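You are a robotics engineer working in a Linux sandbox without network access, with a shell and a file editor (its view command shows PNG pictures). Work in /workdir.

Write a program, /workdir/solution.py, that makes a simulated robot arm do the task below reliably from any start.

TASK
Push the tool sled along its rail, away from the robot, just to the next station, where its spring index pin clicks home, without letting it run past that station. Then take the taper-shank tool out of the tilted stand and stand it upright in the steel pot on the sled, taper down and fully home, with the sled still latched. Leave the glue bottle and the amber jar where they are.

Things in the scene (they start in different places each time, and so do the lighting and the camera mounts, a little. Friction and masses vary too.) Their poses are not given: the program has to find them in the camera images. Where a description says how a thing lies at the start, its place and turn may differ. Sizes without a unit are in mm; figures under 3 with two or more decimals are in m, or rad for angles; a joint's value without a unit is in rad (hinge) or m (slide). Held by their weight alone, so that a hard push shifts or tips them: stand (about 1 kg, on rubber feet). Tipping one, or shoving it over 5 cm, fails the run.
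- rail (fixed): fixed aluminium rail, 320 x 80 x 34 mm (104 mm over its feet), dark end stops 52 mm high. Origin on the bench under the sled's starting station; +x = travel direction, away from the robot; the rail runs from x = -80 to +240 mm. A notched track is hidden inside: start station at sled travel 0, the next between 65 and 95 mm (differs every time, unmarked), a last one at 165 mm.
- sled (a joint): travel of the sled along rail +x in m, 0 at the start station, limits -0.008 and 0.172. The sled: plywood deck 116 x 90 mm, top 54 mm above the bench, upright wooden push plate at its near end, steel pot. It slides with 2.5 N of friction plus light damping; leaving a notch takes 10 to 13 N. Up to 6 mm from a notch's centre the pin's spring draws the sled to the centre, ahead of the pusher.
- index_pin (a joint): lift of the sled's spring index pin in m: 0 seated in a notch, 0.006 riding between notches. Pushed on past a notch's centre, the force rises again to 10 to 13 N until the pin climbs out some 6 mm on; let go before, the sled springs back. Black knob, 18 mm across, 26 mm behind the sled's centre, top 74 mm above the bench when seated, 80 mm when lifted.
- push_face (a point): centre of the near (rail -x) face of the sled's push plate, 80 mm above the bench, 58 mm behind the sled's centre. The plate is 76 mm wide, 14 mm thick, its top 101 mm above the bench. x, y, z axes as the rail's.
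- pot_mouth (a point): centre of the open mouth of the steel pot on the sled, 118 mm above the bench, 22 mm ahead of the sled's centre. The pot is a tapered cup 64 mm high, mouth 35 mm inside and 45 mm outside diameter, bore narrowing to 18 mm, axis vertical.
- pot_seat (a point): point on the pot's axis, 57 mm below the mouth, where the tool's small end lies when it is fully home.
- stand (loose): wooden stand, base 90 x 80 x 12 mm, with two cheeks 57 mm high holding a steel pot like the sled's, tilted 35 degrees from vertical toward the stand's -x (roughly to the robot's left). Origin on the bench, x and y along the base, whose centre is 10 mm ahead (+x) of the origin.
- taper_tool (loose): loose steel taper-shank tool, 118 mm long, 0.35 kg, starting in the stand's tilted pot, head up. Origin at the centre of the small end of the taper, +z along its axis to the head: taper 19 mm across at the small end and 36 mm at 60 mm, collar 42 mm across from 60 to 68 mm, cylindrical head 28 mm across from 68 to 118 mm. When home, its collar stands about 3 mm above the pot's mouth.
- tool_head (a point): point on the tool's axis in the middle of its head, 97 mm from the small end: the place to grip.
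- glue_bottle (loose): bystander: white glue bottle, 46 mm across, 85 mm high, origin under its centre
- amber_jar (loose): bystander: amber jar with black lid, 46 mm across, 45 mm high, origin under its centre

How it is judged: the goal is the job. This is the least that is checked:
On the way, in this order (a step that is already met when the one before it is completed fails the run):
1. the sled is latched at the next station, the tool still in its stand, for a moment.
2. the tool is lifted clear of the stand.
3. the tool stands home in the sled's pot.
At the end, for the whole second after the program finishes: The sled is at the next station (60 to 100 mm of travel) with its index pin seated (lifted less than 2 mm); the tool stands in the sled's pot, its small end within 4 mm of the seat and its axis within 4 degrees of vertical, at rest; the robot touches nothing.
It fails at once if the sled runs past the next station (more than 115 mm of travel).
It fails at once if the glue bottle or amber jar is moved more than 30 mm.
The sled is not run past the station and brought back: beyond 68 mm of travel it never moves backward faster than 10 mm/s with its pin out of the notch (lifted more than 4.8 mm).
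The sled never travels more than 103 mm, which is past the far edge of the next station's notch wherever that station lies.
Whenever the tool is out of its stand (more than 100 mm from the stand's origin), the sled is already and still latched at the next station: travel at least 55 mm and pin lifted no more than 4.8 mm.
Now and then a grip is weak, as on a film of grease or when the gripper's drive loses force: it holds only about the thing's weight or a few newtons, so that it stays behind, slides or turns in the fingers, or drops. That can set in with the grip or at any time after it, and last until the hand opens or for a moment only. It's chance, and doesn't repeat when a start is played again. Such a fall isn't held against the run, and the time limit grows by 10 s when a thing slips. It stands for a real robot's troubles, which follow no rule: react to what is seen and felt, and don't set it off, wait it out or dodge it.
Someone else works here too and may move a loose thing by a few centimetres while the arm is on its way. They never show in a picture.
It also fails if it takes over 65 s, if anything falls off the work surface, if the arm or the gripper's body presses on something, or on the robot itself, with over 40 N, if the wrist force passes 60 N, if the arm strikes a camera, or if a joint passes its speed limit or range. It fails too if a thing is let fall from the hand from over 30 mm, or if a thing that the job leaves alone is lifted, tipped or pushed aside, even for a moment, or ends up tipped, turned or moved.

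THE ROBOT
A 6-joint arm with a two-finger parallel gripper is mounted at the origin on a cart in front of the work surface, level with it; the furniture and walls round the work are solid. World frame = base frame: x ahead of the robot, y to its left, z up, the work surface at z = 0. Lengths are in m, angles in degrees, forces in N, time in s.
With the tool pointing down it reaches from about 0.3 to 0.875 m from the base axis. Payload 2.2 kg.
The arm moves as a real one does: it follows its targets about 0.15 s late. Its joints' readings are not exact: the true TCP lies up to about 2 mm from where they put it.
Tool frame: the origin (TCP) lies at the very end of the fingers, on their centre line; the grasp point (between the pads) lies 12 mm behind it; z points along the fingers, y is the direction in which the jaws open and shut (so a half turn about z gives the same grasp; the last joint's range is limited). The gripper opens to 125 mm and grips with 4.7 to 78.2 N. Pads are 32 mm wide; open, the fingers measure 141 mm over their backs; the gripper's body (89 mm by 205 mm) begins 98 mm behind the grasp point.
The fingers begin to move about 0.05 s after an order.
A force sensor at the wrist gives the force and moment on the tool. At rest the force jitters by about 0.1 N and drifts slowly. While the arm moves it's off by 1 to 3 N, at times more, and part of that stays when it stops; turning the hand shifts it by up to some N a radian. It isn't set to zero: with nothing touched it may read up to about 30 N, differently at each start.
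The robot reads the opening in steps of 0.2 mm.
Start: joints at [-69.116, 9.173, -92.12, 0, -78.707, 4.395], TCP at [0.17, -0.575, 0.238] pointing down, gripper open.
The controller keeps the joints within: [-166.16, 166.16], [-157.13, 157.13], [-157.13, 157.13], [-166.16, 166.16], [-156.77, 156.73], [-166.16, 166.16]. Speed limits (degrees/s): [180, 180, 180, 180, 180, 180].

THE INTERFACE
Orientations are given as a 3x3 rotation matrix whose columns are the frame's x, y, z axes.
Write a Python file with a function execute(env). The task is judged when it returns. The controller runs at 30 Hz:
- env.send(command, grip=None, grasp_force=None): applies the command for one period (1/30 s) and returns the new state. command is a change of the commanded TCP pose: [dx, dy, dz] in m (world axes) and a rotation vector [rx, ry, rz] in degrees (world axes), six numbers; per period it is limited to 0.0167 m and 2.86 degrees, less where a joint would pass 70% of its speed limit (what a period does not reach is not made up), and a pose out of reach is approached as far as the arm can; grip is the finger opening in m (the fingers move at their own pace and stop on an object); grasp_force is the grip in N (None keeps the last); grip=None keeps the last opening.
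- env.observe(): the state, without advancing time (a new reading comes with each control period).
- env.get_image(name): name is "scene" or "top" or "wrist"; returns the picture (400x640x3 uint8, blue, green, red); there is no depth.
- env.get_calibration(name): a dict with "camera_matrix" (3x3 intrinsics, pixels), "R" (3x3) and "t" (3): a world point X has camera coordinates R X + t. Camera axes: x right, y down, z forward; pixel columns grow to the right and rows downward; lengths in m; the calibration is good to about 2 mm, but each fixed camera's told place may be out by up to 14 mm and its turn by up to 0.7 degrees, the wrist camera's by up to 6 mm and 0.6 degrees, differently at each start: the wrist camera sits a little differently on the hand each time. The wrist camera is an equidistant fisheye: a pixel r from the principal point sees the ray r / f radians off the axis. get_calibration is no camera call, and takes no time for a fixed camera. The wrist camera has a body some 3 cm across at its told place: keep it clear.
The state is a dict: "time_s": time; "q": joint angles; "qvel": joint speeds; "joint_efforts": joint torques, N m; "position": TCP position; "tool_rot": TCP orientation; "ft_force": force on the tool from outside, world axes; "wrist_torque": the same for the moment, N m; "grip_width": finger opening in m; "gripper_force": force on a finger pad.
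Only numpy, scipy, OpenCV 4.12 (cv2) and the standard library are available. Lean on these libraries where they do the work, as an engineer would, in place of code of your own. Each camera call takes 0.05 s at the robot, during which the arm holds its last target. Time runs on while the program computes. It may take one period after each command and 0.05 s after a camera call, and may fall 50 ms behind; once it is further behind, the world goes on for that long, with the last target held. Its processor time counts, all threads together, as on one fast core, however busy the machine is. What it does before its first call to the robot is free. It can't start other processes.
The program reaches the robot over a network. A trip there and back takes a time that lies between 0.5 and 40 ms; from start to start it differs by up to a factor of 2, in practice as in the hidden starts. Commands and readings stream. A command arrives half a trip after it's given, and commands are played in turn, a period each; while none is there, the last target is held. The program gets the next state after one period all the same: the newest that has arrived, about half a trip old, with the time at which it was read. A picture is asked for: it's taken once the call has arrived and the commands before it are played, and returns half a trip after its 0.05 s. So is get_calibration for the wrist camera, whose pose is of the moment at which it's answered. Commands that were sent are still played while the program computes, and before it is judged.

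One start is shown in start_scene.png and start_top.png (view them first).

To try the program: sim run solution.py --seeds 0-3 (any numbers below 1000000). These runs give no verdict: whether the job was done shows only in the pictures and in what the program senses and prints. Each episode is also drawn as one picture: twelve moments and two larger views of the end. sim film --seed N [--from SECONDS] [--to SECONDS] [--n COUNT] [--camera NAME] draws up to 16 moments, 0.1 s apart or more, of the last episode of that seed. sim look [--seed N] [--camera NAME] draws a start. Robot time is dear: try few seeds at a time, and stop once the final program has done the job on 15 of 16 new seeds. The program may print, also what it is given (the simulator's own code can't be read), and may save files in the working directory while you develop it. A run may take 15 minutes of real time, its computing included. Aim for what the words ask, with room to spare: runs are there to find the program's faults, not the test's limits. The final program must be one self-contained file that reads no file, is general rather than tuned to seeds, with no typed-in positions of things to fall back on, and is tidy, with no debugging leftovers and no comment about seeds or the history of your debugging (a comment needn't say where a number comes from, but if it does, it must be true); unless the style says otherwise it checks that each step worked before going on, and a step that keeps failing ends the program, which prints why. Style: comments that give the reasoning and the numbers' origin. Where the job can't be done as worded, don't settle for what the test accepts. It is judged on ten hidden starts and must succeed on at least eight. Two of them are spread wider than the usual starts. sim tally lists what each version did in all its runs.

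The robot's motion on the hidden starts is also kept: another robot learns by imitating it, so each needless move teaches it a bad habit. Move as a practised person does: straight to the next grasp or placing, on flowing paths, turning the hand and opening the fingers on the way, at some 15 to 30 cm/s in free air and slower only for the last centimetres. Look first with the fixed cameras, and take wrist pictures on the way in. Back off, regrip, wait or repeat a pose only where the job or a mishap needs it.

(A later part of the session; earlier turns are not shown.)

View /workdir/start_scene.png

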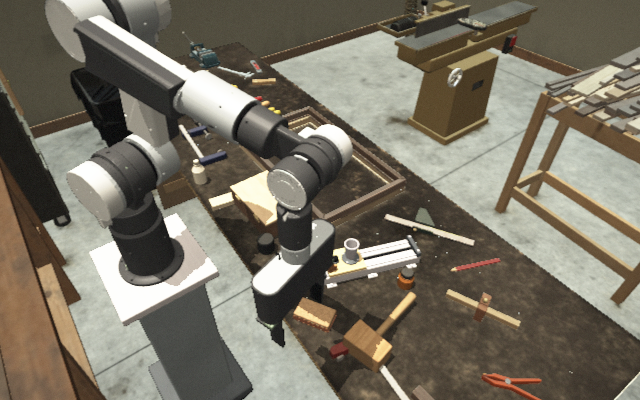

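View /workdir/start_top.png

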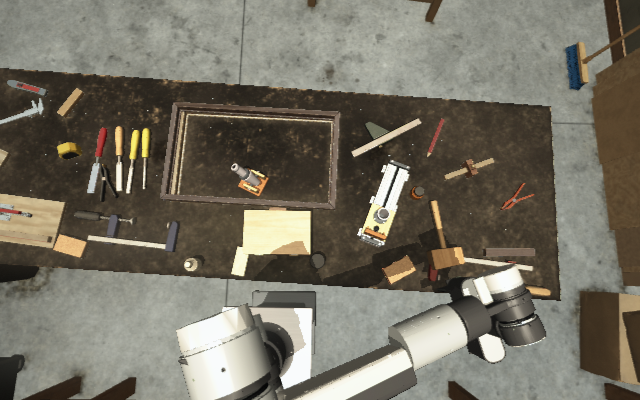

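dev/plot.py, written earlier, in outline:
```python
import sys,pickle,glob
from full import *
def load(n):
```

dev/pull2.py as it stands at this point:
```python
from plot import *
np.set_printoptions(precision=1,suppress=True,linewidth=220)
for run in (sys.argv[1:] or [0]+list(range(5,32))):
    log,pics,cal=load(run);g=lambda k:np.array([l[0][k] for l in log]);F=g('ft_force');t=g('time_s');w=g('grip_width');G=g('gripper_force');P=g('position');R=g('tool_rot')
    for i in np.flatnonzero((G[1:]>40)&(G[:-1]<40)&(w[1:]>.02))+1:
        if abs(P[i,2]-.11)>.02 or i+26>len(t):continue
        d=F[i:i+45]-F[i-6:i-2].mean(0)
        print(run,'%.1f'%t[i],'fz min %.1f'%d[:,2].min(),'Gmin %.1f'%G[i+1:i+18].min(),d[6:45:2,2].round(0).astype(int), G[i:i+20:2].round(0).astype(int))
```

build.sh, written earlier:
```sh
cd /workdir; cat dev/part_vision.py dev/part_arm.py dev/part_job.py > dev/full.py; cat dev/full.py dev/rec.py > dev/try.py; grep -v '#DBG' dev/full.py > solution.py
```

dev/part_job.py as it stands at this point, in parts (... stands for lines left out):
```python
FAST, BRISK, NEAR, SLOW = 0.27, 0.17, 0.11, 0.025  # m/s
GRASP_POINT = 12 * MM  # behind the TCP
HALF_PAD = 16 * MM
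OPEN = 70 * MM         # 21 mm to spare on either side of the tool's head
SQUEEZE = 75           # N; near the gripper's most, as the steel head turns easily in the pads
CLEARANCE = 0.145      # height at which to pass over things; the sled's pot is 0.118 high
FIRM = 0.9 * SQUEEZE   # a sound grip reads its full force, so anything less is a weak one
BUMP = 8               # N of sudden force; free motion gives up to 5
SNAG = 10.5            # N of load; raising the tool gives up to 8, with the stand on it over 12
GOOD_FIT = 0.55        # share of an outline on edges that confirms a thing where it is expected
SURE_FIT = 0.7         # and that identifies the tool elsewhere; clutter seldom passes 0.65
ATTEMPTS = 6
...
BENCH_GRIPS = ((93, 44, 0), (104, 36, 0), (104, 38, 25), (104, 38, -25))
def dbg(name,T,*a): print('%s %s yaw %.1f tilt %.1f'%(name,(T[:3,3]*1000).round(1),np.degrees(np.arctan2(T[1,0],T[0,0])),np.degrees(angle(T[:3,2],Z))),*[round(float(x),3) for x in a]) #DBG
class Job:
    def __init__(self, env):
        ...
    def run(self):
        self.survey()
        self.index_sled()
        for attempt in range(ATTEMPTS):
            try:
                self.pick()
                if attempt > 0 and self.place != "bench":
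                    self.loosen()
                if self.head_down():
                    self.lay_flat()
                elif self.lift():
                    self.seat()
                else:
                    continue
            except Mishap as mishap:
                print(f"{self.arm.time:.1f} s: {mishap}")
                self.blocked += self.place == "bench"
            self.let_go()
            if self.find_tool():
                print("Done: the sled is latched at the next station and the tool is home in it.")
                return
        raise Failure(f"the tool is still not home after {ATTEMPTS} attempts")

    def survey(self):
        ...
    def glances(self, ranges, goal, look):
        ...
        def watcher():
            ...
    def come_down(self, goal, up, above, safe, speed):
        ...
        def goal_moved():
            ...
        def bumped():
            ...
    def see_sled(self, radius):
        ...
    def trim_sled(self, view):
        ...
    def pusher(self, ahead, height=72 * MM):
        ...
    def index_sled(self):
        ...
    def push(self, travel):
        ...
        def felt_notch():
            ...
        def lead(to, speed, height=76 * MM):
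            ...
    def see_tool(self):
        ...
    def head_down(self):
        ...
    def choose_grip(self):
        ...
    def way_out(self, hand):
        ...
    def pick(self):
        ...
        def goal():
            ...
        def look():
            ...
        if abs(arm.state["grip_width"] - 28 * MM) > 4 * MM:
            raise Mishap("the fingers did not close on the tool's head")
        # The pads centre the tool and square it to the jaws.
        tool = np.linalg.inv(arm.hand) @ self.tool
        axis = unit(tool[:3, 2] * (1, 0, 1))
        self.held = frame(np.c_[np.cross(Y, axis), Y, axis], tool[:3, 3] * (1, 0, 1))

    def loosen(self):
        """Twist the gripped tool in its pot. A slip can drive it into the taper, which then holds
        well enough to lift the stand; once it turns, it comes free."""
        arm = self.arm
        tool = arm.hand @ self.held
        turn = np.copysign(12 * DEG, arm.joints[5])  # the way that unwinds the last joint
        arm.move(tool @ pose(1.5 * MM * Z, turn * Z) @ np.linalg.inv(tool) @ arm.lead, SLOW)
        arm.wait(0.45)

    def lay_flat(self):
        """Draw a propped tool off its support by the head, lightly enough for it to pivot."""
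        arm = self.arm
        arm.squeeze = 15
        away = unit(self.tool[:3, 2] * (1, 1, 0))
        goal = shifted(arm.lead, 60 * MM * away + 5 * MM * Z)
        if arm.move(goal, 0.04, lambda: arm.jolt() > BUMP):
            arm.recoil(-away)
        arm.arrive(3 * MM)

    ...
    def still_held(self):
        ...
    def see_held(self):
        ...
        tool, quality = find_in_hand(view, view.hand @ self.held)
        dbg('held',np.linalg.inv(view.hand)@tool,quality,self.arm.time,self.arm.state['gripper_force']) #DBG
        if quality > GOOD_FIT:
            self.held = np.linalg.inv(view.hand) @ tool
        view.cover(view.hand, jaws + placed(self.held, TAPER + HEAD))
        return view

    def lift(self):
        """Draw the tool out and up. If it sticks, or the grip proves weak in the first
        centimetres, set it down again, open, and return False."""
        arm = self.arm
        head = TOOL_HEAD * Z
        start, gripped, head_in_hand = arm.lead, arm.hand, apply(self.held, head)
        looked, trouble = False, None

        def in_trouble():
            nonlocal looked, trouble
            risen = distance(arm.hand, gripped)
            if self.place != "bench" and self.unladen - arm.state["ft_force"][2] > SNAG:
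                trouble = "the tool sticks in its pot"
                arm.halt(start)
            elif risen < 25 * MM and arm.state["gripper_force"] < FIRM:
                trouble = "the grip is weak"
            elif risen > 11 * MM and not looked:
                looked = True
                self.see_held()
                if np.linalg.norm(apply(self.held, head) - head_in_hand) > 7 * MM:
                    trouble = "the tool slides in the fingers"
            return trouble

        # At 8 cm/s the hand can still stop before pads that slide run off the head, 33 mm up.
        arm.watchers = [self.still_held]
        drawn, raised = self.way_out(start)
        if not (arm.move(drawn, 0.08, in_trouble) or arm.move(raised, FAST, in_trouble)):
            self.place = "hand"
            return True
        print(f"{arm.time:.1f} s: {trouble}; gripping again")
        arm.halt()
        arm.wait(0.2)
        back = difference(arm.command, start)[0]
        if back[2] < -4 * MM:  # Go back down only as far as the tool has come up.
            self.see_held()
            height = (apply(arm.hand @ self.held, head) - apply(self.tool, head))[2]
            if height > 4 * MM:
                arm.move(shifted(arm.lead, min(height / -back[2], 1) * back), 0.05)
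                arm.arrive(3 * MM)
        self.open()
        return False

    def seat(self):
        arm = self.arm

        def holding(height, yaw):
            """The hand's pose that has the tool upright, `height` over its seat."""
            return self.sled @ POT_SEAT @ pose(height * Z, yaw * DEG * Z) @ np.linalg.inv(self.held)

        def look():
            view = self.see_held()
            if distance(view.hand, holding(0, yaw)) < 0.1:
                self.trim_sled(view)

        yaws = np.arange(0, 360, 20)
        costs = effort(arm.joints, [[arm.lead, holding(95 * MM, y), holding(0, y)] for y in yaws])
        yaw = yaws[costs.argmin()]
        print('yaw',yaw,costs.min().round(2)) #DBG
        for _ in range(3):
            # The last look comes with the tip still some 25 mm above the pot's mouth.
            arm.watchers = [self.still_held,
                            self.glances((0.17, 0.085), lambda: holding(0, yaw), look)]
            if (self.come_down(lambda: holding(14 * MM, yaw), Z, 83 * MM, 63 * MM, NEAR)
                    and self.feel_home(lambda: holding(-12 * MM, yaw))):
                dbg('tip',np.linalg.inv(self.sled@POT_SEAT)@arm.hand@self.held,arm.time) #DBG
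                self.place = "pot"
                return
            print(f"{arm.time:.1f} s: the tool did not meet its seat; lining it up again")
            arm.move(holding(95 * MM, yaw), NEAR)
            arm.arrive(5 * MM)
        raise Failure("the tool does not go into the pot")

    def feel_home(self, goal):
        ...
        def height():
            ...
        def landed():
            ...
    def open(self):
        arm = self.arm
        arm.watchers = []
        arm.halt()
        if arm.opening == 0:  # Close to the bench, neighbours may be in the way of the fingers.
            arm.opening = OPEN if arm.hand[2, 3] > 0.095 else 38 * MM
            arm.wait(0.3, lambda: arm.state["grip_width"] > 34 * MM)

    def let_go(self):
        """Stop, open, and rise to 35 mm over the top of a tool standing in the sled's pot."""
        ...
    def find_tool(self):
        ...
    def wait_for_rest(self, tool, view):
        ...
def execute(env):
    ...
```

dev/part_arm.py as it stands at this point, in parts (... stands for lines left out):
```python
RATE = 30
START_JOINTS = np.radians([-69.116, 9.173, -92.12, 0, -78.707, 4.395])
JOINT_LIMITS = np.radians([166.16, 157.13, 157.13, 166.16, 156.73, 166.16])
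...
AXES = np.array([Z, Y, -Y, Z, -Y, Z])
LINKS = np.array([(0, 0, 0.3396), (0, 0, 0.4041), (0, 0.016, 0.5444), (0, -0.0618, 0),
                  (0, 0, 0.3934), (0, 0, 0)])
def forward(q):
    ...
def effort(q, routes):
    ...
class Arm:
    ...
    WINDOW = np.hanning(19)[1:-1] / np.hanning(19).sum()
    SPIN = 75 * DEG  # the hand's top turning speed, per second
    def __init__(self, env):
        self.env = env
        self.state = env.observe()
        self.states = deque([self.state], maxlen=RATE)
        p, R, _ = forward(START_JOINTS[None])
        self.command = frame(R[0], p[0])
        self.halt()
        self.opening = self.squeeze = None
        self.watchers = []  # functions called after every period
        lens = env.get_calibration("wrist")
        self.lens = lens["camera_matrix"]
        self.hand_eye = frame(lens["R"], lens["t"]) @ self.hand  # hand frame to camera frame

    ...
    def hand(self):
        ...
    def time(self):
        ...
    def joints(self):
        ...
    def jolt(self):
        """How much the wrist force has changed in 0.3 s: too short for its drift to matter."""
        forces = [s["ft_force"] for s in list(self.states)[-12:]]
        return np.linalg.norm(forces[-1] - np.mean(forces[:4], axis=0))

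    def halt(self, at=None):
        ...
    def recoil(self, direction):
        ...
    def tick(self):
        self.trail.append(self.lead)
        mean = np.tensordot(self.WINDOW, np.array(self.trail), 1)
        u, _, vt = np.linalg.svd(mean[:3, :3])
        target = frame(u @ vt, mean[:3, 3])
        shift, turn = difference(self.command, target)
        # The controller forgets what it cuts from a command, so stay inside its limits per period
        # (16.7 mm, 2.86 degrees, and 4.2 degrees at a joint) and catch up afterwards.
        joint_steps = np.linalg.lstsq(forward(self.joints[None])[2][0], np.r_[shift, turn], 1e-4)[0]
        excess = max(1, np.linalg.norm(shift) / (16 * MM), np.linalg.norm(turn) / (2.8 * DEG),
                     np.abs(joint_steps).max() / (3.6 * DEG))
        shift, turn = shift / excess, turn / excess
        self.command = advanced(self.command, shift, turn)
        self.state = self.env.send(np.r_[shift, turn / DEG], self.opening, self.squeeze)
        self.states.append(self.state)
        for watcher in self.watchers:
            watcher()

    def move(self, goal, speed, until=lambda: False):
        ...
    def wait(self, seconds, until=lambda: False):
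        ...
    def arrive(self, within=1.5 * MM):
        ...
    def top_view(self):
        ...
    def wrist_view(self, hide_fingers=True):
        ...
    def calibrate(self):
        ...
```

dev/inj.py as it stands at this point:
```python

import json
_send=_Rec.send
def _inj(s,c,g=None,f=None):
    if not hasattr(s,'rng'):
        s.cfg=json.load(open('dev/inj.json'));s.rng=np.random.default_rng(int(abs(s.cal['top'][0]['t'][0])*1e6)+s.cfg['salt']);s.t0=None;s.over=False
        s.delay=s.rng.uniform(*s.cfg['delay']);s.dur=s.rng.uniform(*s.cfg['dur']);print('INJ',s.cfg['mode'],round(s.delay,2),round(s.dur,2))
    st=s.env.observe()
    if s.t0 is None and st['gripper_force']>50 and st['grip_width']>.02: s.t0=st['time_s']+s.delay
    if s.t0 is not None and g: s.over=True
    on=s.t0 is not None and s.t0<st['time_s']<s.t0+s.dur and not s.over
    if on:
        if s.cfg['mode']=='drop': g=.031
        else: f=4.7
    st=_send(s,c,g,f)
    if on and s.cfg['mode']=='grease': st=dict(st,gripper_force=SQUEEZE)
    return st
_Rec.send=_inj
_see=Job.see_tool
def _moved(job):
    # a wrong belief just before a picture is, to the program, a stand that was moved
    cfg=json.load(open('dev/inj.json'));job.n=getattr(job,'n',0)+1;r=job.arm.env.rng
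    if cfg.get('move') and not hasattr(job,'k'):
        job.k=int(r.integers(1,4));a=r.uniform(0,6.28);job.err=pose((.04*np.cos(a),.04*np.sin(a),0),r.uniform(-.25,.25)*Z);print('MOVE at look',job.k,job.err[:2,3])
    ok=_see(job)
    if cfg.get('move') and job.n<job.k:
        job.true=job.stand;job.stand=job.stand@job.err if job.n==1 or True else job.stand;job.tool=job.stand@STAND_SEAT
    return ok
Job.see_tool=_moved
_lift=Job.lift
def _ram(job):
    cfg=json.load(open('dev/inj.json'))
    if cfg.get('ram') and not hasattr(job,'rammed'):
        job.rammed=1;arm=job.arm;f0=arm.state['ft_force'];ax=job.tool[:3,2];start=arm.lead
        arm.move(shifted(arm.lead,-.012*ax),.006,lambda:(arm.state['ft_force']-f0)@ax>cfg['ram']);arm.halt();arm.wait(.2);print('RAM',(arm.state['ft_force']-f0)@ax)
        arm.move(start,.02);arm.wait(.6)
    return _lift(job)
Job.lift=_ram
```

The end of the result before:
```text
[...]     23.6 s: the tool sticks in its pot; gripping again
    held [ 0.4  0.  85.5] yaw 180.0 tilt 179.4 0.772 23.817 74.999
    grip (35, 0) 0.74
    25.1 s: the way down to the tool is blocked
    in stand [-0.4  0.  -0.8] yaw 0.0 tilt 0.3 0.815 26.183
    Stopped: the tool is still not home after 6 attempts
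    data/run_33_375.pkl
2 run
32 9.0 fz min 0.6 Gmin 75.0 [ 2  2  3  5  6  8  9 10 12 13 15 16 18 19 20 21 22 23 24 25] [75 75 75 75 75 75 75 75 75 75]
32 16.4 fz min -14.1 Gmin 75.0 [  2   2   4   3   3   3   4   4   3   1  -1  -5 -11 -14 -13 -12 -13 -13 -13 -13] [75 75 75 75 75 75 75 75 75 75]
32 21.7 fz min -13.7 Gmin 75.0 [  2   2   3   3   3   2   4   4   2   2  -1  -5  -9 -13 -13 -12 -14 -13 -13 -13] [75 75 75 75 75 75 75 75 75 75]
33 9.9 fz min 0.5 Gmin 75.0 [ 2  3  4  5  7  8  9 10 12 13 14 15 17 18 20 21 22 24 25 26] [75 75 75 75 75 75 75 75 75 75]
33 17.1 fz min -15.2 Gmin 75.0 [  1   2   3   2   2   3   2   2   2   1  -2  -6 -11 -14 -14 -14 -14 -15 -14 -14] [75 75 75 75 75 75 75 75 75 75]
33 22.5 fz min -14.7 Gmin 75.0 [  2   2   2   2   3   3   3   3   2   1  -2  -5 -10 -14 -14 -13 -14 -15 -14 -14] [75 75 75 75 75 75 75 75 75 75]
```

```bash
cd /workdir && python3 - <<'E'
import sys;sys.path.insert(0,'dev')
from plot import *
from scipy.spatial.transform import Rotation as Ro
np.set_printoptions(precision=1,suppress=True,linewidth=200)
for run,(a,b) in ((32,(16.3,18.9)),):
    log,pics,cal=load(run);s0=None
    for l in log:
        s=l[0]
        if a<s['time_s']<b:
            s0=s0 or s;R=s0['tool_rot']
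            print('%.2f'%s['time_s'],R.T@(s['position']-s0['position'])*1e3,np.degrees(Ro.from_matrix(R.T@s['tool_rot']).as_rotvec()),'w%.1f g%.1f'%(s['grip_width']*1e3,s['gripper_force']),R.T@(s['ft_force']-s0['ft_force']),R.T@(s['wrist_torque']-s0['wrist_torque'])*10)
E
sim film --seed 22 --from 16.3 --to 18.7 --n 9 --camera wrist
```

```text
16.32 [0. 0. 0.] [0. 0. 0.] w48.9 g0.0 [0. 0. 0.] [0. 0. 0.]
16.35 [ 0.1  0.  -0. ] [-0.  0.  0.] w40.2 g0.0 [-0.  -0.2 -0.2] [ 0.1 -0.   0. ]
16.38 [ 0.2  0.  -0. ] [-0.  0.  0.] w31.1 g0.0 [ 0.2 -0.1 -0.3] [ 0.1 -0.  -0.1]
16.42 [ 0.2  0.1 -0. ] [-0.  0.  0.] w27.0 g75.1 [ 0.2 -0.1 -0.5] [-0.7 -0.3 -0.2]
16.45 [ 0.2  0.1 -0. ] [-0.  0.  0.] w27.0 g75.0 [-0.1 -0.3 -0.7] [-0.6 -0.4 -0. ]
16.48 [ 0.2  0.1 -0. ] [-0.  0. -0.] w27.0 g75.0 [-0.1 -0.2 -1. ] [-0.4 -0.6 -0.2]
16.52 [0.2 0.1 0. ] [-0.  0.  0.] w27.0 g75.0 [-0.  -0.3 -1.4] [-0.4 -0.7 -0.4]
16.55 [ 0.2  0.1 -0. ] [-0.  0.  0.] w27.0 g75.0 [-0.2 -0.2 -1.3] [-0.4 -0.7 -0.4]
16.58 [0.2 0.1 0. ] [-0.   0.   0.1] w27.0 g75.0 [-0.2 -0.3 -1.7] [-0.3 -0.9 -1. ]
16.62 [0.2 0.1 0. ] [-0.   0.   0.1] w27.0 g75.0 [-0.1 -0.4 -1.9] [-0.1 -0.9 -1.5]
16.65 [0.2 0.1 0. ] [-0.   0.   0.3] w27.0 g75.0 [-0.2 -0.2 -2.2] [-0.3 -1.1 -2.5]
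16.68 [0.2 0.  0. ] [-0.   0.   0.6] w27.0 g75.0 [-0.2 -0.5 -2.5] [-0.2 -1.3 -3.3]
16.72 [0.2 0.1 0. ] [-0.   0.   1.1] w27.0 g75.0 [-0.8 -0.6 -3.2] [-0.1 -1.5 -3.1]
16.75 [0.2 0.1 0. ] [-0.   0.   1.7] w27.0 g75.0 [-0.7 -1.1 -3.7] [ 0.2 -1.6 -3.2]
16.78 [0.2 0.1 0. ] [-0.   0.   2.5] w27.0 g75.0 [-0.4 -0.1 -3.8] [ 0.3 -1.8 -3.3]
16.82 [0.2 0.1 0. ] [-0.   0.   3.3] w27.0 g75.0 [-0.3 -0.3 -3.3] [ 0.3 -2.  -3.4]
16.85 [0.2 0.1 0. ] [-0.   0.   4.3] w27.0 g75.0 [-0.7 -0.2 -3.5] [ 0.3 -2.1 -3.4]
16.88 [0.2 0.1 0. ] [-0.   0.   5.4] w27.0 g75.0 [-0.7  0.1 -3.1] [ 0.4 -2.2 -3.3]
16.92 [0.2 0.1 0. ] [-0.  -0.   6.4] w27.0 g75.0 [-0.5 -0.  -3.1] [ 0.5 -2.3 -3.3]
16.95 [0.2 0.1 0.1] [-0.  -0.   7.4] w27.0 g75.0 [-1.  -0.6 -2.8] [ 0.5 -2.6 -3.4]
16.98 [0.2 0.1 0. ] [-0.  -0.   8.4] w27.0 g75.0 [-1.6 -0.2 -2.9] [ 0.4 -2.8 -3.5]
17.02 [0.2 0.1 0.1] [-0.  -0.   9.2] w27.0 g75.0 [-1.9 -0.2 -3.5] [ 0.5 -2.8 -3.5]
17.05 [0.2 0.1 0.1] [-0.  -0.   9.9] w27.0 g75.0 [-1.4  0.1 -3.6] [ 0.6 -2.8 -3.6]
17.08 [0.2 0.1 0.1] [-0.  -0.  10.4] w27.0 g75.0 [-1.4  0.3 -3.6] [ 0.4 -3.  -3.5]
17.12 [0.2 0.1 0.1] [-0.  -0.  10.9] w27.0 g75.0 [-1.4  0.1 -2.8] [ 0.1 -2.8 -3.5]
17.15 [0.2 0.1 0.1] [-0.  -0.  11.2] w27.0 g75.0 [-1.1 -0.1 -2.3] [ 0.1 -2.3 -3.5]
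17.18 [0.2 0.1 0.1] [-0.  -0.  11.4] w27.0 g75.0 [-1.3 -0.  -1.7] [-0.1 -2.  -3.3]
17.22 [0.2 0.1 0. ] [-0.  -0.  11.6] w27.0 g75.0 [-1.   0.3 -0.8] [-0.3 -1.7 -3.4]
17.25 [0.2 0.1 0.1] [-0.  -0.  11.7] w27.0 g75.0 [-0.8  0.1  0.2] [-0.9 -1.3 -3.5]
17.28 [0.2 0.1 0. ] [-0.  -0.1 11.8] w27.0 g75.0 [-0.5  0.5  1.8] [-1.5 -0.6 -3.4]
17.32 [0.2 0.1 0. ] [ 0.  -0.1 11.8] w27.0 g75.0 [-0.1  0.8  3.8] [-2.5  0.1 -3.3]
17.35 [ 0.2  0.1 -0. ] [ 0.  -0.1 11.9] w27.0 g75.0 [0.3 1.5 6.3] [-3.5  1.6 -2.5]
17.38 [ 0.3 -0.1 -0.2] [ 0.1 -0.1 12. ] w27.0 g75.0 [1.3 1.2 8.4] [-3.2  4.  -1.7]
17.42 [ 0.8 -0.3 -0.6] [ 0.2 -0.1 12. ] w27.0 g75.0 [ 3.1  0.4 11.2] [-2.   8.4 -1.1]
17.45 [ 1.7 -0.6 -1.5] [ 0.2  0.  12. ] w27.0 g75.0 [ 5.2 -0.6 12.8] [-0.1 14.  -0.7]
17.48 [ 2.6 -1.  -2.9] [ 0.2  0.1 12. ] w27.0 g75.0 [ 6.5 -0.8 12.7] [ 2.1 18.3 -0.4]
17.52 [ 3.5 -1.2 -4.7] [ 0.2  0.3 12. ] w27.0 g75.0 [ 7.7 -1.2 11.2] [ 3.2 22.5 -0.2]
17.55 [ 4.2 -1.  -6.6] [ 0.2  0.4 12.1] w27.0 g75.0 [ 8.1 -0.9 10.3] [ 2.2 25.8  0. ]
17.58 [ 4.7 -0.6 -8.1] [ 0.1  0.5 12.1] w27.0 g75.0 [9.2 0.6 9.5] [-0.8 27.7  0.2]
17.62 [ 4.6 -0.3 -9. ] [ 0.1  0.5 12.1] w27.0 g75.0 [9.1 1.1 8.9] [-1.5 27.9  0.1]
17.78 [ 0.8 -1.1 -8.6] [ 0.2 -0.1 12. ] w27.0 g75.0 [ 6.3 -0.5 11.3] [ 2.2 20.4  0.1]
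17.82 [ 0.9 -0.8 -8.8] [ 0.1 -0.  12. ] w27.0 g75.0 [ 6.9 -0.5 10.8] [ 1.3 22.   0.1]
17.85 [ 1.3 -0.5 -9.1] [ 0.1  0.  12. ] w27.0 g75.0 [ 7.8 -0.2 10.4] [ 0.1 24.9  0.2]
17.88 [ 1.4 -0.2 -9.2] [ 0.1  0.1 12. ] w27.0 g75.0 [ 8.4  0.3 10.2] [-0.7 26.5  0.1]
17.92 [ 1.2 -0.2 -9.1] [ 0.1  0.  12. ] w27.0 g75.0 [ 8.   0.4 10.6] [-0.2 25.7  0.1]
17.95 [ 0.9 -0.3 -9. ] [ 0.1 -0.  12. ] w27.0 g75.0 [ 6.8 -0.7 11.1] [ 1.  23.  -0.1]
17.98 [ 0.7 -0.5 -9. ] [ 0.1 -0.  12. ] w27.0 g75.0 [ 6.7 -0.7 11.6] [ 1.6 21.2 -0.1]
18.02 [ 0.7 -0.4 -9.1] [ 0.1 -0.  12. ] w27.0 g75.0 [ 7.1 -0.9 11.5] [ 1.4 21.9  0. ]
18.05 [ 0.9 -0.3 -9.3] [ 0.1  0.  12. ] w27.0 g75.0 [ 7.7 -0.8 11.2] [ 1.4 24.2 -0.1]
18.08 [ 1.1 -0.1 -9.5] [ 0.   0.1 12. ] w27.0 g75.0 [ 8.3 -0.6 10.4] [ 0.3 26.1 -0.1]
18.12 [ 0.9  0.  -9.5] [ 0.   0.1 12. ] w27.0 g75.0 [ 7.9 -0.2 10.3] [ 0.1 25.4 -0.1]
18.15 [ 0.6  0.  -9.1] [-0.   0.1 12. ] w27.0 g75.0 [ 7.2 -0.4 10.1] [ 0.1 23.6  0.1]
18.18 [ 0.3 -0.1 -8.3] [-0.  0. 12.] w27.0 g75.0 [ 6.6 -0.8 10.4] [ 0.1 22.6 -0.1]
18.22 [ 0.1 -0.3 -7.3] [ 0. -0. 12.] w27.0 g75.0 [ 6.6 -0.3 11. ] [ 0.5 22.7 -0. ]
18.25 [ 0.1 -0.5 -6.2] [ 0.  -0.1 11.9] w27.0 g75.0 [ 7.2 -0.7 11.6] [ 1.1 23.2 -0.2]
18.28 [ 0.3 -0.8 -5.3] [ 0.  -0.1 11.9] w27.0 g75.0 [ 7.9 -0.8 11.5] [ 1.5 23.7 -0. ]
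18.32 [ 0.4 -0.9 -4.6] [ 0.  -0.1 11.9] w27.0 g75.0 [ 8.2 -0.7 11.5] [ 1.4 24.2 -0.1]
18.35 [-0.5 -0.9 -4.1] [-0.  -0.2 11.9] w28.0 g0.0 [ 9.7 -1.1  3. ] [2.2 9.1 0.1]
18.38 [-4.  -0.3 -4.7] [-0.1 -0.6 11.9] w32.9 g0.0 [-4.1 -0.3  0.4] [ 1.1 -6.2 -0.1]
18.42 [-3.6  0.6 -5.7] [-0.2 -0.4 12. ] w40.0 g0.0 [ 0.3  0.3 -0.6] [ 0.3 -0.3 -0.2]
18.45 [-3.3  1.1 -6.4] [-0.2 -0.3 12. ] w48.3 g0.0 [-0.8  1.1 -2.4] [-0.2 -0.7 -0. ]
18.53 [-2.5  0.9 -5.3] [-0.2 -0.3 12. ] w65.4 g0.0 [ 0.4  0.4 -0.2] [ 0.7 -0.2 -0.1]
18.57 [-2.1  0.9 -4.9] [-0.2 -0.2 12. ] w67.8 g0.0 [-0.1  0.3  0.2] [ 0.7 -0.4 -0.1]
18.60 [-2.   0.9 -4.9] [-0.1 -0.2 12. ] w69.0 g0.0 [-0.7 -0.1 -0.3] [ 0.9 -1.2 -0.2]
18.63 [-1.6  0.9 -5. ] [-0.1 -0.1 12. ] w69.5 g0.0 [-0.5  0.3 -0.1] [ 0.7 -0.8 -0.1]
18.67 [-1.3  0.9 -4.9] [-0.1 -0.1 11.9] w69.7 g0.0 [-0.2 -0.  -0.2] [ 0.7 -0.7 -0.1]
18.70 [-1.3  0.7 -4.8] [-0.1 -0.1 11.8] w69.9 g0.0 [-0.3 -0.3 -0. ] [ 1.1 -0.7 -0.1]
18.73 [-1.6  0.7 -4.7] [-0.1 -0.1 11.8] w69.9 g0.0 [0.9 0.1 0.9] [ 0.5  0.4 -0.2]
18.77 [-2.6  0.5 -5.3] [-0.1 -0.2 11.8] w69.9 g0.0 [-0.2 -0.   0.7] [ 1.  -0.7 -0.1]
18.80 [-3.7  0.5 -6.5] [-0.1 -0.2 11.8] w69.9 g0.0 [-0.6 -0.  -0.7] [ 0.8 -1.4  0. ]
18.83 [-4.3  0.5 -7.8] [-0.1 -0.1 11.9] w69.9 g0.0 [-0.8  0.3 -1.2] [ 0.6 -1.2 -0.2]
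18.87 [-4.8  0.5 -8.5] [-0.1 -0.1 11.9] w69.9 g0.0 [-0.3 -0.4 -0.6] [ 0.9 -1.2 -0.3]
picture: /workdir/pics/part_2_22.png
```

```bash
cd /workdir && grep -n "states" dev/part_*.py; python3 - <<'E'
p='dev/part_job.py';s=open(p).read()
def rep(a,b):
    global s
    assert s.count(a)==1,a
    s=s.replace(a,b)
rep('''                if attempt > 0 and self.place != "bench":
                    self.loosen()
''','')
rep('''elif self.lift():''','''elif self.lift(twist=attempt > 0 and self.place != "bench"):''')
a=s.index('    def loosen(self):');b=s.index('    def lay_flat(self):')
s=s[:a]+s[b:]
a=s.index('    def lift(self):');b=s.index('    def seat(self):')
s=s[:a]+'''    def lift(self, twist):
        """Draw the tool out and up. If it sticks, or the grip proves weak in the first
        centimetres, set it down again, open, and return False.

        A slip can drive the tool into the taper, which then holds well enough to lift the stand.
        Twisted while it is pulled, it screws itself free.
        """
        arm = self.arm
        head = apply(self.held, TOOL_HEAD * Z)  # in the hand
        start, gripped = arm.lead, arm.hand
        looked, trouble = False, None

        def stuck():
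            return self.place != "bench" and self.unladen - arm.state["ft_force"][2] > SNAG

        def in_trouble():
            nonlocal looked, trouble
            risen = distance(arm.hand, gripped)
            if stuck():
                trouble = "the tool sticks in its pot"
            elif risen < 25 * MM and arm.state["gripper_force"] < FIRM:
                trouble = "the grip is weak"
            elif risen > 11 * MM and not looked:
                looked = True
                self.see_held()
                if np.linalg.norm(apply(self.held, TOOL_HEAD * Z) - head) > 7 * MM:
                    trouble = "the tool slides in the fingers"
            return trouble

        route, origin = [], start
        if twist:
            tool = start @ self.held
            turn = np.copysign(25 * DEG, arm.joints[5])  # the way that unwinds the last joint
            origin = tool @ pose(turn=turn * Z) @ np.linalg.inv(self.held)
            route.append((shifted(origin, 6 * MM * tool[:3, 2]), SLOW))
        # At 8 cm/s the hand can still stop before pads that slide run off the head, 33 mm up.
        route += zip(self.way_out(origin), (0.08, FAST))
        arm.watchers = [self.still_held]
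        if not any(arm.move(goal, speed, in_trouble) for goal, speed in route):
            self.place = "hand"
            return True
        print(f"{arm.time:.1f} s: {trouble}; gripping again")
        back = apply(start, head) - apply(arm.command, head)
        if stuck():  # The stand is coming up too: put it back at once.
            arm.halt(shifted(arm.command, back))
            arm.wait(0.4)
        else:  # Go back down only as far as the tool has come up.
            arm.halt()
            arm.wait(0.2)
            if back[2] < -4 * MM:
                self.see_held()
                height = (arm.hand @ self.held - self.tool)[2] @ (0, 0, TOOL_HEAD, 1)
                if height > 4 * MM:
                    arm.move(shifted(arm.lead, min(height / -back[2], 1) * back), 0.05)
                    arm.arrive(3 * MM)
        self.open()
        return False

'''+s[b:]
rep('''                height = (arm.hand @ self.held - self.tool)[2] @ (0, 0, TOOL_HEAD, 1)
''','''                now, before = (apply(T, TOOL_HEAD * Z) for T in (arm.hand @ self.held, self.tool))
                height = now[2] - before[2]
''')
rep('''            arm.wait(0.3, lambda: arm.state["grip_width"] > 34 * MM)
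''','''            arm.wait(0.3, lambda: arm.state["grip_width"] > 34 * MM)
            arm.forces.clear()  # The load that has just been shed is no bump.
            arm.tick()
''')
open(p,'w').write(s)
p='dev/part_arm.py';s=open(p).read()
rep('''        self.states = deque([self.state], maxlen=RATE)
''','''        self.forces = deque([self.state["ft_force"]], maxlen=12)
''')
rep('''        forces = [s["ft_force"] for s in list(self.states)[-12:]]
        return np.linalg.norm(forces[-1] - np.mean(forces[:4], axis=0))
''','''        return np.linalg.norm(self.forces[-1] - np.mean(list(self.forces)[:4], axis=0))
''')
rep('''        self.states.append(self.state)
''','''        self.forces.append(self.state["ft_force"])
''')
open(p,'w').write(s)
p='dev/inj.py';s=open(p).read()
rep('def _ram(job):','def _ram(job,twist):');rep('_lift(job)','_lift(job,twist)')
open(p,'w').write(s)
E
sh dev/build.sh; F="grep -v -e ^.....\[ -e ^....cal -e top.s -e ^....sled -e drawn -e click -e ^....stand -e ^....pushed"; sim run dev/try_inject.py --seeds 26 | $F; python3 dev/pull2.py 34
cat > dev/hf.py <<'E'
import sys
from plot import *
from scipy.spatial.transform import Rotation as Ro
np.set_printoptions(precision=1,suppress=True,linewidth=200)
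run,a,b=sys.argv[1],float(sys.argv[2]),float(sys.argv[3])
log,pics,cal=load(run);s0=None
for l in log:
    s=l[0]
    if a<s['time_s']<b:
        s0=s0 or s;R=s0['tool_rot']
        print('%.2f'%s['time_s'],R.T@(s['position']-s0['position'])*1e3,np.degrees(Ro.from_matrix(R.T@s['tool_rot']).as_rotvec()),'w%.1f g%.1f'%(s['grip_width']*1e3,s['gripper_force']),R.T@(s['ft_force']-s0['ft_force']),R.T@(s['wrist_torque']-s0['wrist_torque'])*10)
E
```

```text
dev/part_arm.py:66:        self.states = deque([self.state], maxlen=RATE)
dev/part_arm.py:90:        forces = [s["ft_force"] for s in list(self.states)[-12:]]
dev/part_arm.py:118:        self.states.append(self.state)
seed 26: ran (22.22 s, 0.18 s of it while the program computed)
  peaks (forces smoothed over 0.04 s; joint_speed as a share of its limit): {'wrist_N': 33.31, 'joint_speed': 0.32}
  printed:
    INJ grease 100.0 1.0
    grip (35, 0) 2.08
    gripped 9.96 0.026989 75.05392245948315
    RAM 31.203876228314016
    13.1 s: the tool sticks in its pot; gripping again
    grip (35, 0) 0.62
    gripped 14.45 0.026989 75.0590842589736
    held [ 0.1  0.1 84.5] yaw 180.0 tilt 179.9 0.856 15.3 74.993
    yaw 160 1.84
    held [ 0.   0.  84.5] yaw 180.0 tilt 179.8 0.954 17.917 74.992
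    held [-0.1  0.  84.5] yaw 180.0 tilt 179.8 0.858 18.608 74.993
    tip [-0.2  0.3  1.3] yaw 160.0 tilt 0.0 19.775
    in pot [-0.1 -0.  -0.4] yaw 0.0 tilt 0.0 0.812 20.925
    Done: the sled is latched at the next station and the tool is home in it.
    data/run_34_375.pkl
1 run
34 10.0 fz min 0.3 Gmin 75.0 [ 2  3  4  5  6  8  9 10 11 13 14 15 17 18 19 21 22 23 25 26] [75 75 75 75 75 75 75 75 75 75]
34 14.4 fz min -7.0 Gmin 75.0 [-2 -2 -4 -6 -5 -6 -4 -4 -4 -5 -4 -4 -3 -3 -4 -3 -4 -4 -6 -5] [75 75 75 75 75 75 75 75 75 75]
```

```bash
cd /workdir && python3 dev/hf.py 34 12.6 15.5; sim film --seed 26 --from 12.6 --to 17 --n 12 --camera scene
```

```text
12.62 [0. 0. 0.] [0. 0. 0.] w27.0 g75.0 [0. 0. 0.] [0. 0. 0.]
12.66 [-0. -0.  0.] [ 0. -0.  0.] w27.0 g75.0 [ 0.2 -0.1  0.2] [-0.1  0.1 -0.1]
12.69 [-0. -0. -0.] [ 0. -0.  0.] w27.0 g75.0 [0.2 0.  0.3] [-0.2  0.2 -0.1]
12.72 [ 0. -0. -0.] [0. 0. 0.] w27.0 g75.0 [0.2 0.1 0. ] [-0.3  0.3 -0.1]
12.76 [ 0. -0. -0.] [0. 0. 0.] w27.0 g75.0 [0.1 0.2 0.4] [-0.4  0.3  0. ]
12.79 [-0. -0.  0.] [ 0. -0. -0.] w27.0 g75.0 [0.1 0.1 0.6] [-0.8  0.4  0. ]
12.82 [-0. -0. -0.] [ 0. -0.  0.] w27.0 g75.0 [0.3 0.1 1.4] [-1.1  0.7 -0. ]
12.86 [-0. -0. -0.] [ 0. -0.  0.] w27.0 g75.0 [0.4 0.4 2.6] [-1.8  1.2 -0.1]
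12.89 [-0. -0. -0.] [ 0. -0.  0.] w27.0 g75.0 [0.6 0.7 4.2] [-2.8  1.9 -0. ]
12.93 [-0. -0. -0.] [ 0.1 -0.   0. ] w27.0 g75.0 [1.1 1.1 6.4] [-4.2  2.7 -0.1]
12.96 [-0.  -0.  -0.1] [ 0.1 -0.   0. ] w27.0 g75.0 [ 1.3  1.9 10.2] [-6.9  4.1 -0.1]
12.99 [-0.  -0.1 -0.1] [ 0.1 -0.1 -0. ] w27.0 g75.0 [ 2.1  3.2 15.3] [-10.8   5.8   0.1]
13.03 [ 0.1 -0.1 -0.3] [ 0.1 -0.1  0. ] w27.0 g75.0 [ 2.6  4.7 19.9] [-13.7   8.9   1. ]
13.06 [ 0.7 -0.3 -0.9] [ 0.2 -0.   0. ] w27.0 g75.0 [ 4.8  5.5 22.2] [-13.8  15.2   1. ]
13.09 [ 1.7 -0.7 -2.2] [ 0.2  0.1 -0. ] w27.0 g75.0 [ 6.9  4.3 22.9] [-11.8  20.7   0.8]
13.12 [ 2.8 -0.9 -4.2] [ 0.2  0.2 -0. ] w27.0 g75.0 [ 7.6  2.8 18.3] [-5.6 23.3  0.7]
13.16 [ 3.8 -0.4 -5.5] [ 0.1  0.4 -0. ] w27.0 g75.0 [10.3  3.2 16.2] [-8.  27.9  1.3]
13.19 [ 3.8  0.  -5.5] [ 0.   0.4 -0. ] w27.0 g75.0 [8.6 2.9 7.5] [-6.3 24.6  0.7]
13.22 [ 3.3  0.2 -5.2] [ 0.   0.4 -0. ] w27.0 g75.0 [7.8 2.9 6. ] [-3.7 22.7  0.7]
13.26 [ 3.   0.3 -4.7] [-0.   0.3 -0.1] w27.0 g75.0 [6.6 3.2 6.3] [-6.5 20.6  0.5]
13.29 [ 2.9  0.3 -4.4] [-0.1  0.3 -0.1] w27.0 g75.0 [6.7 2.5 3. ] [-5.1 19.3  0.6]
13.32 [ 3.   0.3 -4.4] [-0.1  0.3 -0.1] w27.0 g75.0 [6.9 2.3 2.9] [-3.9 19.3  0.6]
13.36 [ 3.   0.4 -4.4] [-0.1  0.3 -0.1] w27.0 g75.0 [6.2 1.9 2.1] [-2.9 18.9  0.5]
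13.39 [ 3.   0.4 -4.4] [-0.1  0.3 -0.1] w27.0 g75.0 [6.3 1.7 1.4] [-2.2 18.7  0.6]
13.43 [ 3.   0.4 -4.4] [-0.1  0.3 -0.1] w27.0 g75.0 [6.2 1.7 1.5] [-2.6 18.4  0.6]
13.46 [ 3.1  0.3 -4.4] [-0.1  0.3 -0.1] w27.0 g75.0 [6.5 1.5 1.4] [-2.8 18.3  0.7]
13.49 [ 3.1  0.4 -4.4] [-0.1  0.3 -0.1] w27.0 g75.0 [6.3 1.8 1. ] [-2.3 18.3  0.6]
13.53 [ 2.6  0.5 -4.3] [-0.1  0.3 -0.1] w28.0 g0.4 [6.5 2.1 6.1] [-8.1  8.8  0.5]
13.56 [-0.1  0.7 -3.3] [-0.1 -0.1 -0.1] w32.9 g0.0 [-2.8  3.5  7.6] [-10.3  -2.4   0.4]
13.59 [-0.6  0.9 -2. ] [-0.1 -0.2 -0.1] w40.0 g0.0 [ 0.   5.2 10.7] [-12.    0.6   0.3]
13.62 [-0.6  0.5 -1.4] [-0.1 -0.2 -0.1] w48.3 g0.0 [ 1.3  4.4 10.6] [-11.1   1.6   0.3]
13.66 [-0.8 -0.1 -1.4] [-0.1 -0.3 -0.1] w56.9 g0.0 [-0.1  3.3 10.5] [-10.3   1.    0.3]
13.75 [-0.8  0.4 -1.3] [-0.1 -0.2 -0.1] w68.2 g0.0 [0.3 4.5 9.7] [-11.2   1.    0.3]
13.78 [-0.8  0.2 -0.9] [-0.1 -0.2 -0.1] w69.1 g0.0 [ 0.4  4.1 10.3] [-10.7   0.9   0.2]
13.82 [-0.6  0.  -0.8] [-0.1 -0.2 -0.1] w69.5 g0.0 [0.4 4.1 9.8] [-10.6   1.3   0.3]
13.85 [-0.4 -0.1 -0.8] [-0.1 -0.2 -0.1] w69.7 g0.0 [0.5 3.7 9.7] [-10.5   1.4   0.3]
13.88 [-0.3 -0.1 -0.8] [-0.1 -0.2 -0.1] w69.9 g0.0 [0.6 4.2 9.7] [-10.7   1.2   0.2]
13.92 [-0.2 -0.1 -0.7] [-0.  -0.2 -0.1] w69.9 g0.0 [0.5 4.4 9.9] [-11.    1.3   0.3]
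13.95 [-0.2 -0.2 -0.7] [-0.  -0.2 -0.1] w69.9 g0.0 [0.4 4.1 9.7] [-11.    1.2   0.3]
13.98 [-0.1 -0.4 -0.6] [-0.  -0.2 -0.1] w69.9 g0.0 [0.4 3.8 9.4] [-10.7   1.    0.4]
14.02 [ 0.1 -0.5 -0.5] [ 0.  -0.2 -0.1] w69.9 g0.0 [0.9 3.3 9.7] [-10.6   1.    0.4]
14.05 [ 0.5 -0.6 -0.4] [ 0.1 -0.2 -0.1] w69.9 g0.0 [ 0.5  3.5 10. ] [-10.5   0.9   0.3]
14.08 [ 1.1 -0.4 -0.5] [ 0.1 -0.1 -0. ] w69.9 g0.0 [ 0.   3.6 10. ] [-10.8   1.1   0.4]
14.12 [ 1.8 -0.1 -0.8] [ 0.1 -0.1  0. ] w69.9 g0.0 [ 0.2  4.  10.3] [-10.8   1.    0.4]
14.15 [ 2.6  0.3 -1.3] [ 0.1 -0.   0. ] w69.9 g0.0 [0.9 4.1 9.6] [-10.9   1.6   0.3]
14.18 [ 3.1  0.6 -1.8] [ 0.1 -0.   0.1] w69.9 g0.0 [0.8 4.4 9. ] [-11.    1.4   0.3]
14.22 [ 3.5  0.7 -2.2] [ 0.1 -0.   0.1] w69.9 g0.0 [0.7 4.4 9.2] [-11.    1.2   0.3]
14.25 [ 3.9  0.8 -2.6] [ 0.1 -0.1  0.1] w69.0 g0.0 [1.2 4.3 9.5] [-11.    1.3   0.4]
14.28 [ 4.4  0.7 -3. ] [ 0.1 -0.1  0.1] w64.0 g0.0 [1.2 4.1 9.8] [-10.9   1.4   0.4]
14.32 [ 4.8  0.7 -3.3] [ 0.1 -0.1  0.1] w56.9 g0.0 [0.7 4.3 9.4] [-10.8   1.4   0.3]
14.35 [ 5.   0.6 -3.5] [ 0.2 -0.1  0.1] w48.9 g0.0 [0.9 4.2 9.5] [-10.8   1.4   0.3]
14.38 [ 5.2  0.5 -3.6] [ 0.2 -0.1  0.1] w40.2 g0.0 [0.5 4.1 9.6] [-10.9   1.4   0.4]
14.42 [ 5.3  0.4 -3.7] [ 0.2 -0.1  0.1] w31.1 g0.0 [0.2 4.2 9.5] [-10.9   1.2   0.3]
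14.45 [ 5.3  0.3 -3.8] [ 0.2 -0.1  0.1] w27.0 g75.1 [ 0.2  3.6 10. ] [-11.1   1.    0.9]
14.48 [ 5.3  0.3 -3.8] [ 0.2 -0.1  0.1] w27.0 g75.0 [ 0.1  4.  10.6] [-12.4   0.5   0.9]
14.52 [ 5.3  0.3 -3.8] [ 0.2 -0.1  0.1] w27.0 g75.0 [ 0.1  4.2 10.7] [-12.6   0.3   1.1]
14.55 [ 5.3  0.3 -3.8] [ 0.1 -0.1  0.1] w27.0 g75.0 [ 0.1  4.3 11.1] [-12.9   0.5   0.9]
14.58 [ 5.3  0.3 -3.8] [ 0.1 -0.1  0.1] w27.0 g75.0 [ 0.2  4.4 11.3] [-13.3   0.5   0.7]
14.62 [ 5.3  0.2 -3.8] [ 0.1 -0.1  0.2] w27.0 g75.0 [ 0.3  4.6 11.6] [-13.7   0.2   0.3]
14.65 [ 5.3  0.2 -3.8] [ 0.1 -0.1  0.2] w27.0 g75.0 [-0.1  4.7 12.3] [-14.    0.3  -0.3]
14.68 [ 5.4  0.2 -3.8] [ 0.1 -0.1  0.4] w27.0 g75.0 [-0.2  4.6 12.5] [-14.3   0.4  -1.4]
14.72 [ 5.4  0.2 -3.8] [ 0.1 -0.1  0.8] w27.0 g75.0 [ 0.1  4.7 12.9] [-14.5   0.9  -1.3]
14.75 [ 5.5  0.2 -3.9] [ 0.1 -0.1  1.3] w27.0 g75.0 [ 0.7  5.2 13.3] [-14.7   1.9  -1. ]
14.78 [ 5.7  0.1 -3.9] [ 0.1 -0.1  2. ] w27.0 g75.0 [ 0.6  5.4 14.4] [-15.4   2.5  -1.2]
14.82 [ 5.8  0.1 -3.9] [ 0.1 -0.1  2.9] w27.0 g75.0 [ 0.8  5.3 15.4] [-16.2   3.   -1.1]
14.85 [ 5.8  0.1 -4. ] [ 0.1 -0.1  4.1] w27.0 g75.0 [ 0.5  5.8 17.3] [-17.    2.9  -0.9]
14.88 [ 5.8  0.1 -4.1] [ 0.1 -0.1  5.4] w27.0 g75.0 [-0.1  5.7 17.8] [-17.3   3.2  -1.2]
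14.92 [ 5.8 -0.1 -4.3] [ 0.2 -0.1  6.9] w27.0 g75.0 [ 0.9  6.3 16.2] [-15.4   4.1  -1.9]
14.95 [ 6.  -0.2 -4.7] [ 0.2 -0.1  8.7] w27.0 g75.0 [ 1.   5.8 18.1] [-15.8   5.   -1.1]
14.98 [ 6.1 -0.2 -5.2] [ 0.2 -0.1 10.6] w27.0 g75.0 [ 2.   6.7 16.6] [-16.6   4.9  -0. ]
15.02 [ 6.2 -0.2 -6. ] [ 0.2 -0.1 12.6] w27.0 g75.0 [ 2.1  4.8 14.7] [-13.8   5.3   0.3]
15.05 [ 6.3 -0.3 -7.2] [ 0.2 -0.1 14.5] w27.0 g75.0 [ 1.6  4.7 14. ] [-12.9   5.7   0.2]
15.08 [ 6.5 -0.4 -8.5] [ 0.2 -0.  16.3] w27.0 g75.0 [ 2.   4.8 13.9] [-12.6   5.8   0.4]
15.12 [ 6.6 -0.4 -9.6] [ 0.2 -0.  17.9] w27.0 g75.0 [ 2.2  4.3 14.1] [-12.7   6.2   0.3]
15.15 [  6.7  -0.5 -10.7] [ 0.2 -0.  19.4] w27.0 g75.0 [ 2.   3.9 13. ] [-12.6   7.    0.3]
15.18 [  6.8  -0.6 -12.2] [ 0.2 -0.  20.7] w27.0 g75.0 [ 2.8  3.8 13. ] [-12.1   7.9   0.4]
15.22 [  7.   -0.7 -14. ] [ 0.2 -0.  21.8] w27.0 g75.0 [ 2.6  4.2 13.2] [-11.6   8.5   0.4]
15.25 [  7.1  -0.7 -16. ] [ 0.2  0.  22.7] w27.0 g75.0 [ 3.4  3.8 13.8] [-11.4   8.7   0.4]
15.33 [  7.3  -0.5 -21.6] [ 0.2  0.  24.1] w27.0 g75.0 [ 2.6  4.  13.2] [-11.5   8.7   0.3]
15.37 [  7.2  -0.3 -23.5] [ 0.1  0.1 24.4] w27.0 g75.0 [ 3.2  4.4 12.7] [-12.    9.2   0.4]
15.40 [  7.   -0.2 -25.2] [ 0.1  0.  24.6] w27.0 g75.0 [ 3.   4.4 12.9] [-12.    8.9   0.3]
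15.43 [  6.6  -0.4 -26.8] [ 0.2 -0.  24.7] w27.0 g75.0 [ 2.5  4.2 13.1] [-12.    8.5   0.4]
15.47 [  6.3  -0.5 -28.8] [ 0.2 -0.1 24.8] w27.0 g75.0 [ 2.8  4.8 13.1] [-11.4   8.2   0.3]
picture: /workdir/pics/part_3_26.png
```

View /workdir/pics/part_3_26.png

```bash
cd /workdir && echo '{"mode":"grease","delay":[0.0,0.7],"dur":[5,5],"salt":3,"move":0}' > dev/inj.json; F="grep -v -e ^.....\[ -e ^....cal -e top.s -e ^....sled -e drawn -e click -e ^....stand -e ^....pushed"; sim run dev/try_inject.py --seeds 22,27,28 | $F; python3 dev/pull2.py 35 36 37
```

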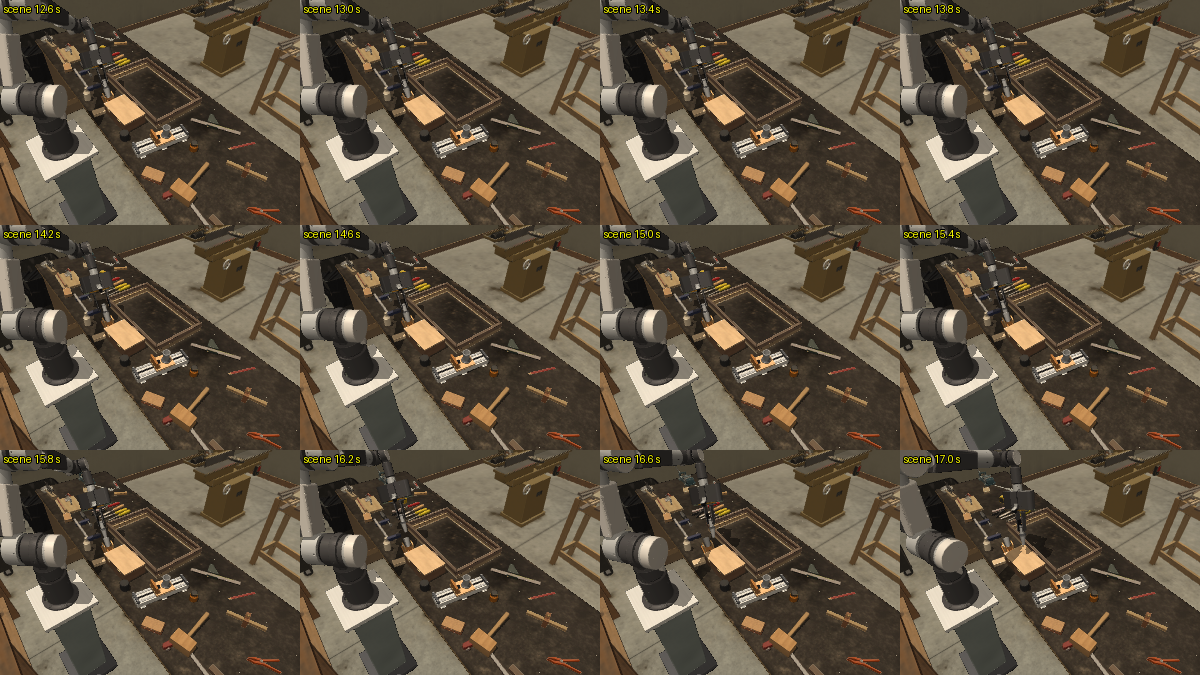

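```text
seed 22: ran (16.87 s, 0.44 s of it while the program computed)
  peaks (forces smoothed over 0.04 s; joint_speed as a share of its limit): {'wrist_N': 22.55, 'joint_speed': 0.26}
  printed:
    INJ grease 0.45 5.0
    grip (35, 0) 2.2
    gripped 9.07 0.026989 75.0430292263627
    held [ 0.3 -0.  85.6] yaw -180.0 tilt 179.9 0.894 9.7 4.7
    yaw 180 1.9
    held [38.2 -0.1 93.5] yaw 180.0 tilt 164.8 0.946 12.417 4.696
    held [32.2 -0.3 94.1] yaw 180.0 tilt 168.4 0.917 13.258 4.693
    tip [-0.1  0.3  2.3] yaw -180.0 tilt 0.0 14.517
    in pot [-0.3 -0.1  0.1] yaw 0.0 tilt 0.3 0.928 15.567
    Done: the sled is latched at the next station and the tool is home in it.
    data/run_36_263.pkl
seed 27: ran (19.69 s, 0.48 s of it while the program computed)
  peaks (forces smoothed over 0.04 s; joint_speed as a share of its limit): {'wrist_N': 22.31, 'joint_speed': 0.34}
  printed:
    INJ grease 0.48 5.0
    grip (35, 0) 2.18
    gripped 9.64 0.026989 75.0553984567523
    held [ 0.1  0.  85.8] yaw -180.0 tilt 179.9 0.865 10.258 4.7
    yaw 180 1.94
    held [38.5  0.3 87.5] yaw -180.0 tilt 160.2 0.833 13.175 4.699
    held [22.8  0.4 92.8] yaw -180.0 tilt 169.3 0.872 14.05 4.699
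    14.5 s: the tool did not meet its seat; lining it up again
    held [20.7  0.1 84.6] yaw -180.0 tilt 171.0 0.853 15.392 74.994
    held [20.5  0.1 84.7] yaw -180.0 tilt 171.1 0.848 16.133 74.994
    tip [-0.1  0.6  2. ] yaw -180.0 tilt 0.1 17.267
    in pot [-0.1  0.1 -0. ] yaw 0.0 tilt 0.4 0.917 18.392
    Done: the sled is latched at the next station and the tool is home in it.
    data/run_37_591.pkl
seed 28: ran (16.37 s, 0.28 s of it while the program computed)
  peaks (forces smoothed over 0.04 s; joint_speed as a share of its limit): {'wrist_N': 23.26, 'joint_speed': 0.24}
  printed:
    INJ grease 0.38 5.0
    grip (35, 0) 2.41
    gripped 8.54 0.026989 75.03334913402796
    held [ 0.6  0.  85.5] yaw 180.0 tilt 179.9 0.866 9.167 4.695
    yaw 240 1.84
    held [35.1  0.4 82.9] yaw 180.0 tilt 159.8 0.899 11.883 4.699
    held [35.1  0.3 82.8] yaw 180.0 tilt 159.8 0.82 12.783 4.7
    tip [-0.5 -0.7  2.3] yaw -120.0 tilt 0.1 13.95
    in pot [-0.1 -0.3  1.1] yaw -0.0 tilt 0.5 0.932 15.075
    Done: the sled is latched at the next station and the tool is home in it.
    data/run_35_461.pkl
3 run
35 8.5 fz min -4.9 Gmin 4.7 [ 2  2  0 -5 -3 -2 -1 -2 -3 -2 -1 -2 -3 -4 -3 -3 -2 -3  0  0] [75 75 75 75 75 75 75  5  5  5]
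36 9.1 fz min -6.9 Gmin 4.7 [ 1  2 -2 -7 -5 -4 -3 -4 -4 -4 -4 -3 -3 -5 -4 -5 -6 -5 -3 -3] [75 75 75 75 75 75 75 75  5  5]
37 9.6 fz min -7.9 Gmin 4.7 [ 2  3 -1 -8 -6 -4 -3 -4 -4 -5 -4 -4 -5 -4 -4 -5 -4 -4 -3 -2] [75 75 75 75 75 75 75 75  5  5]
```

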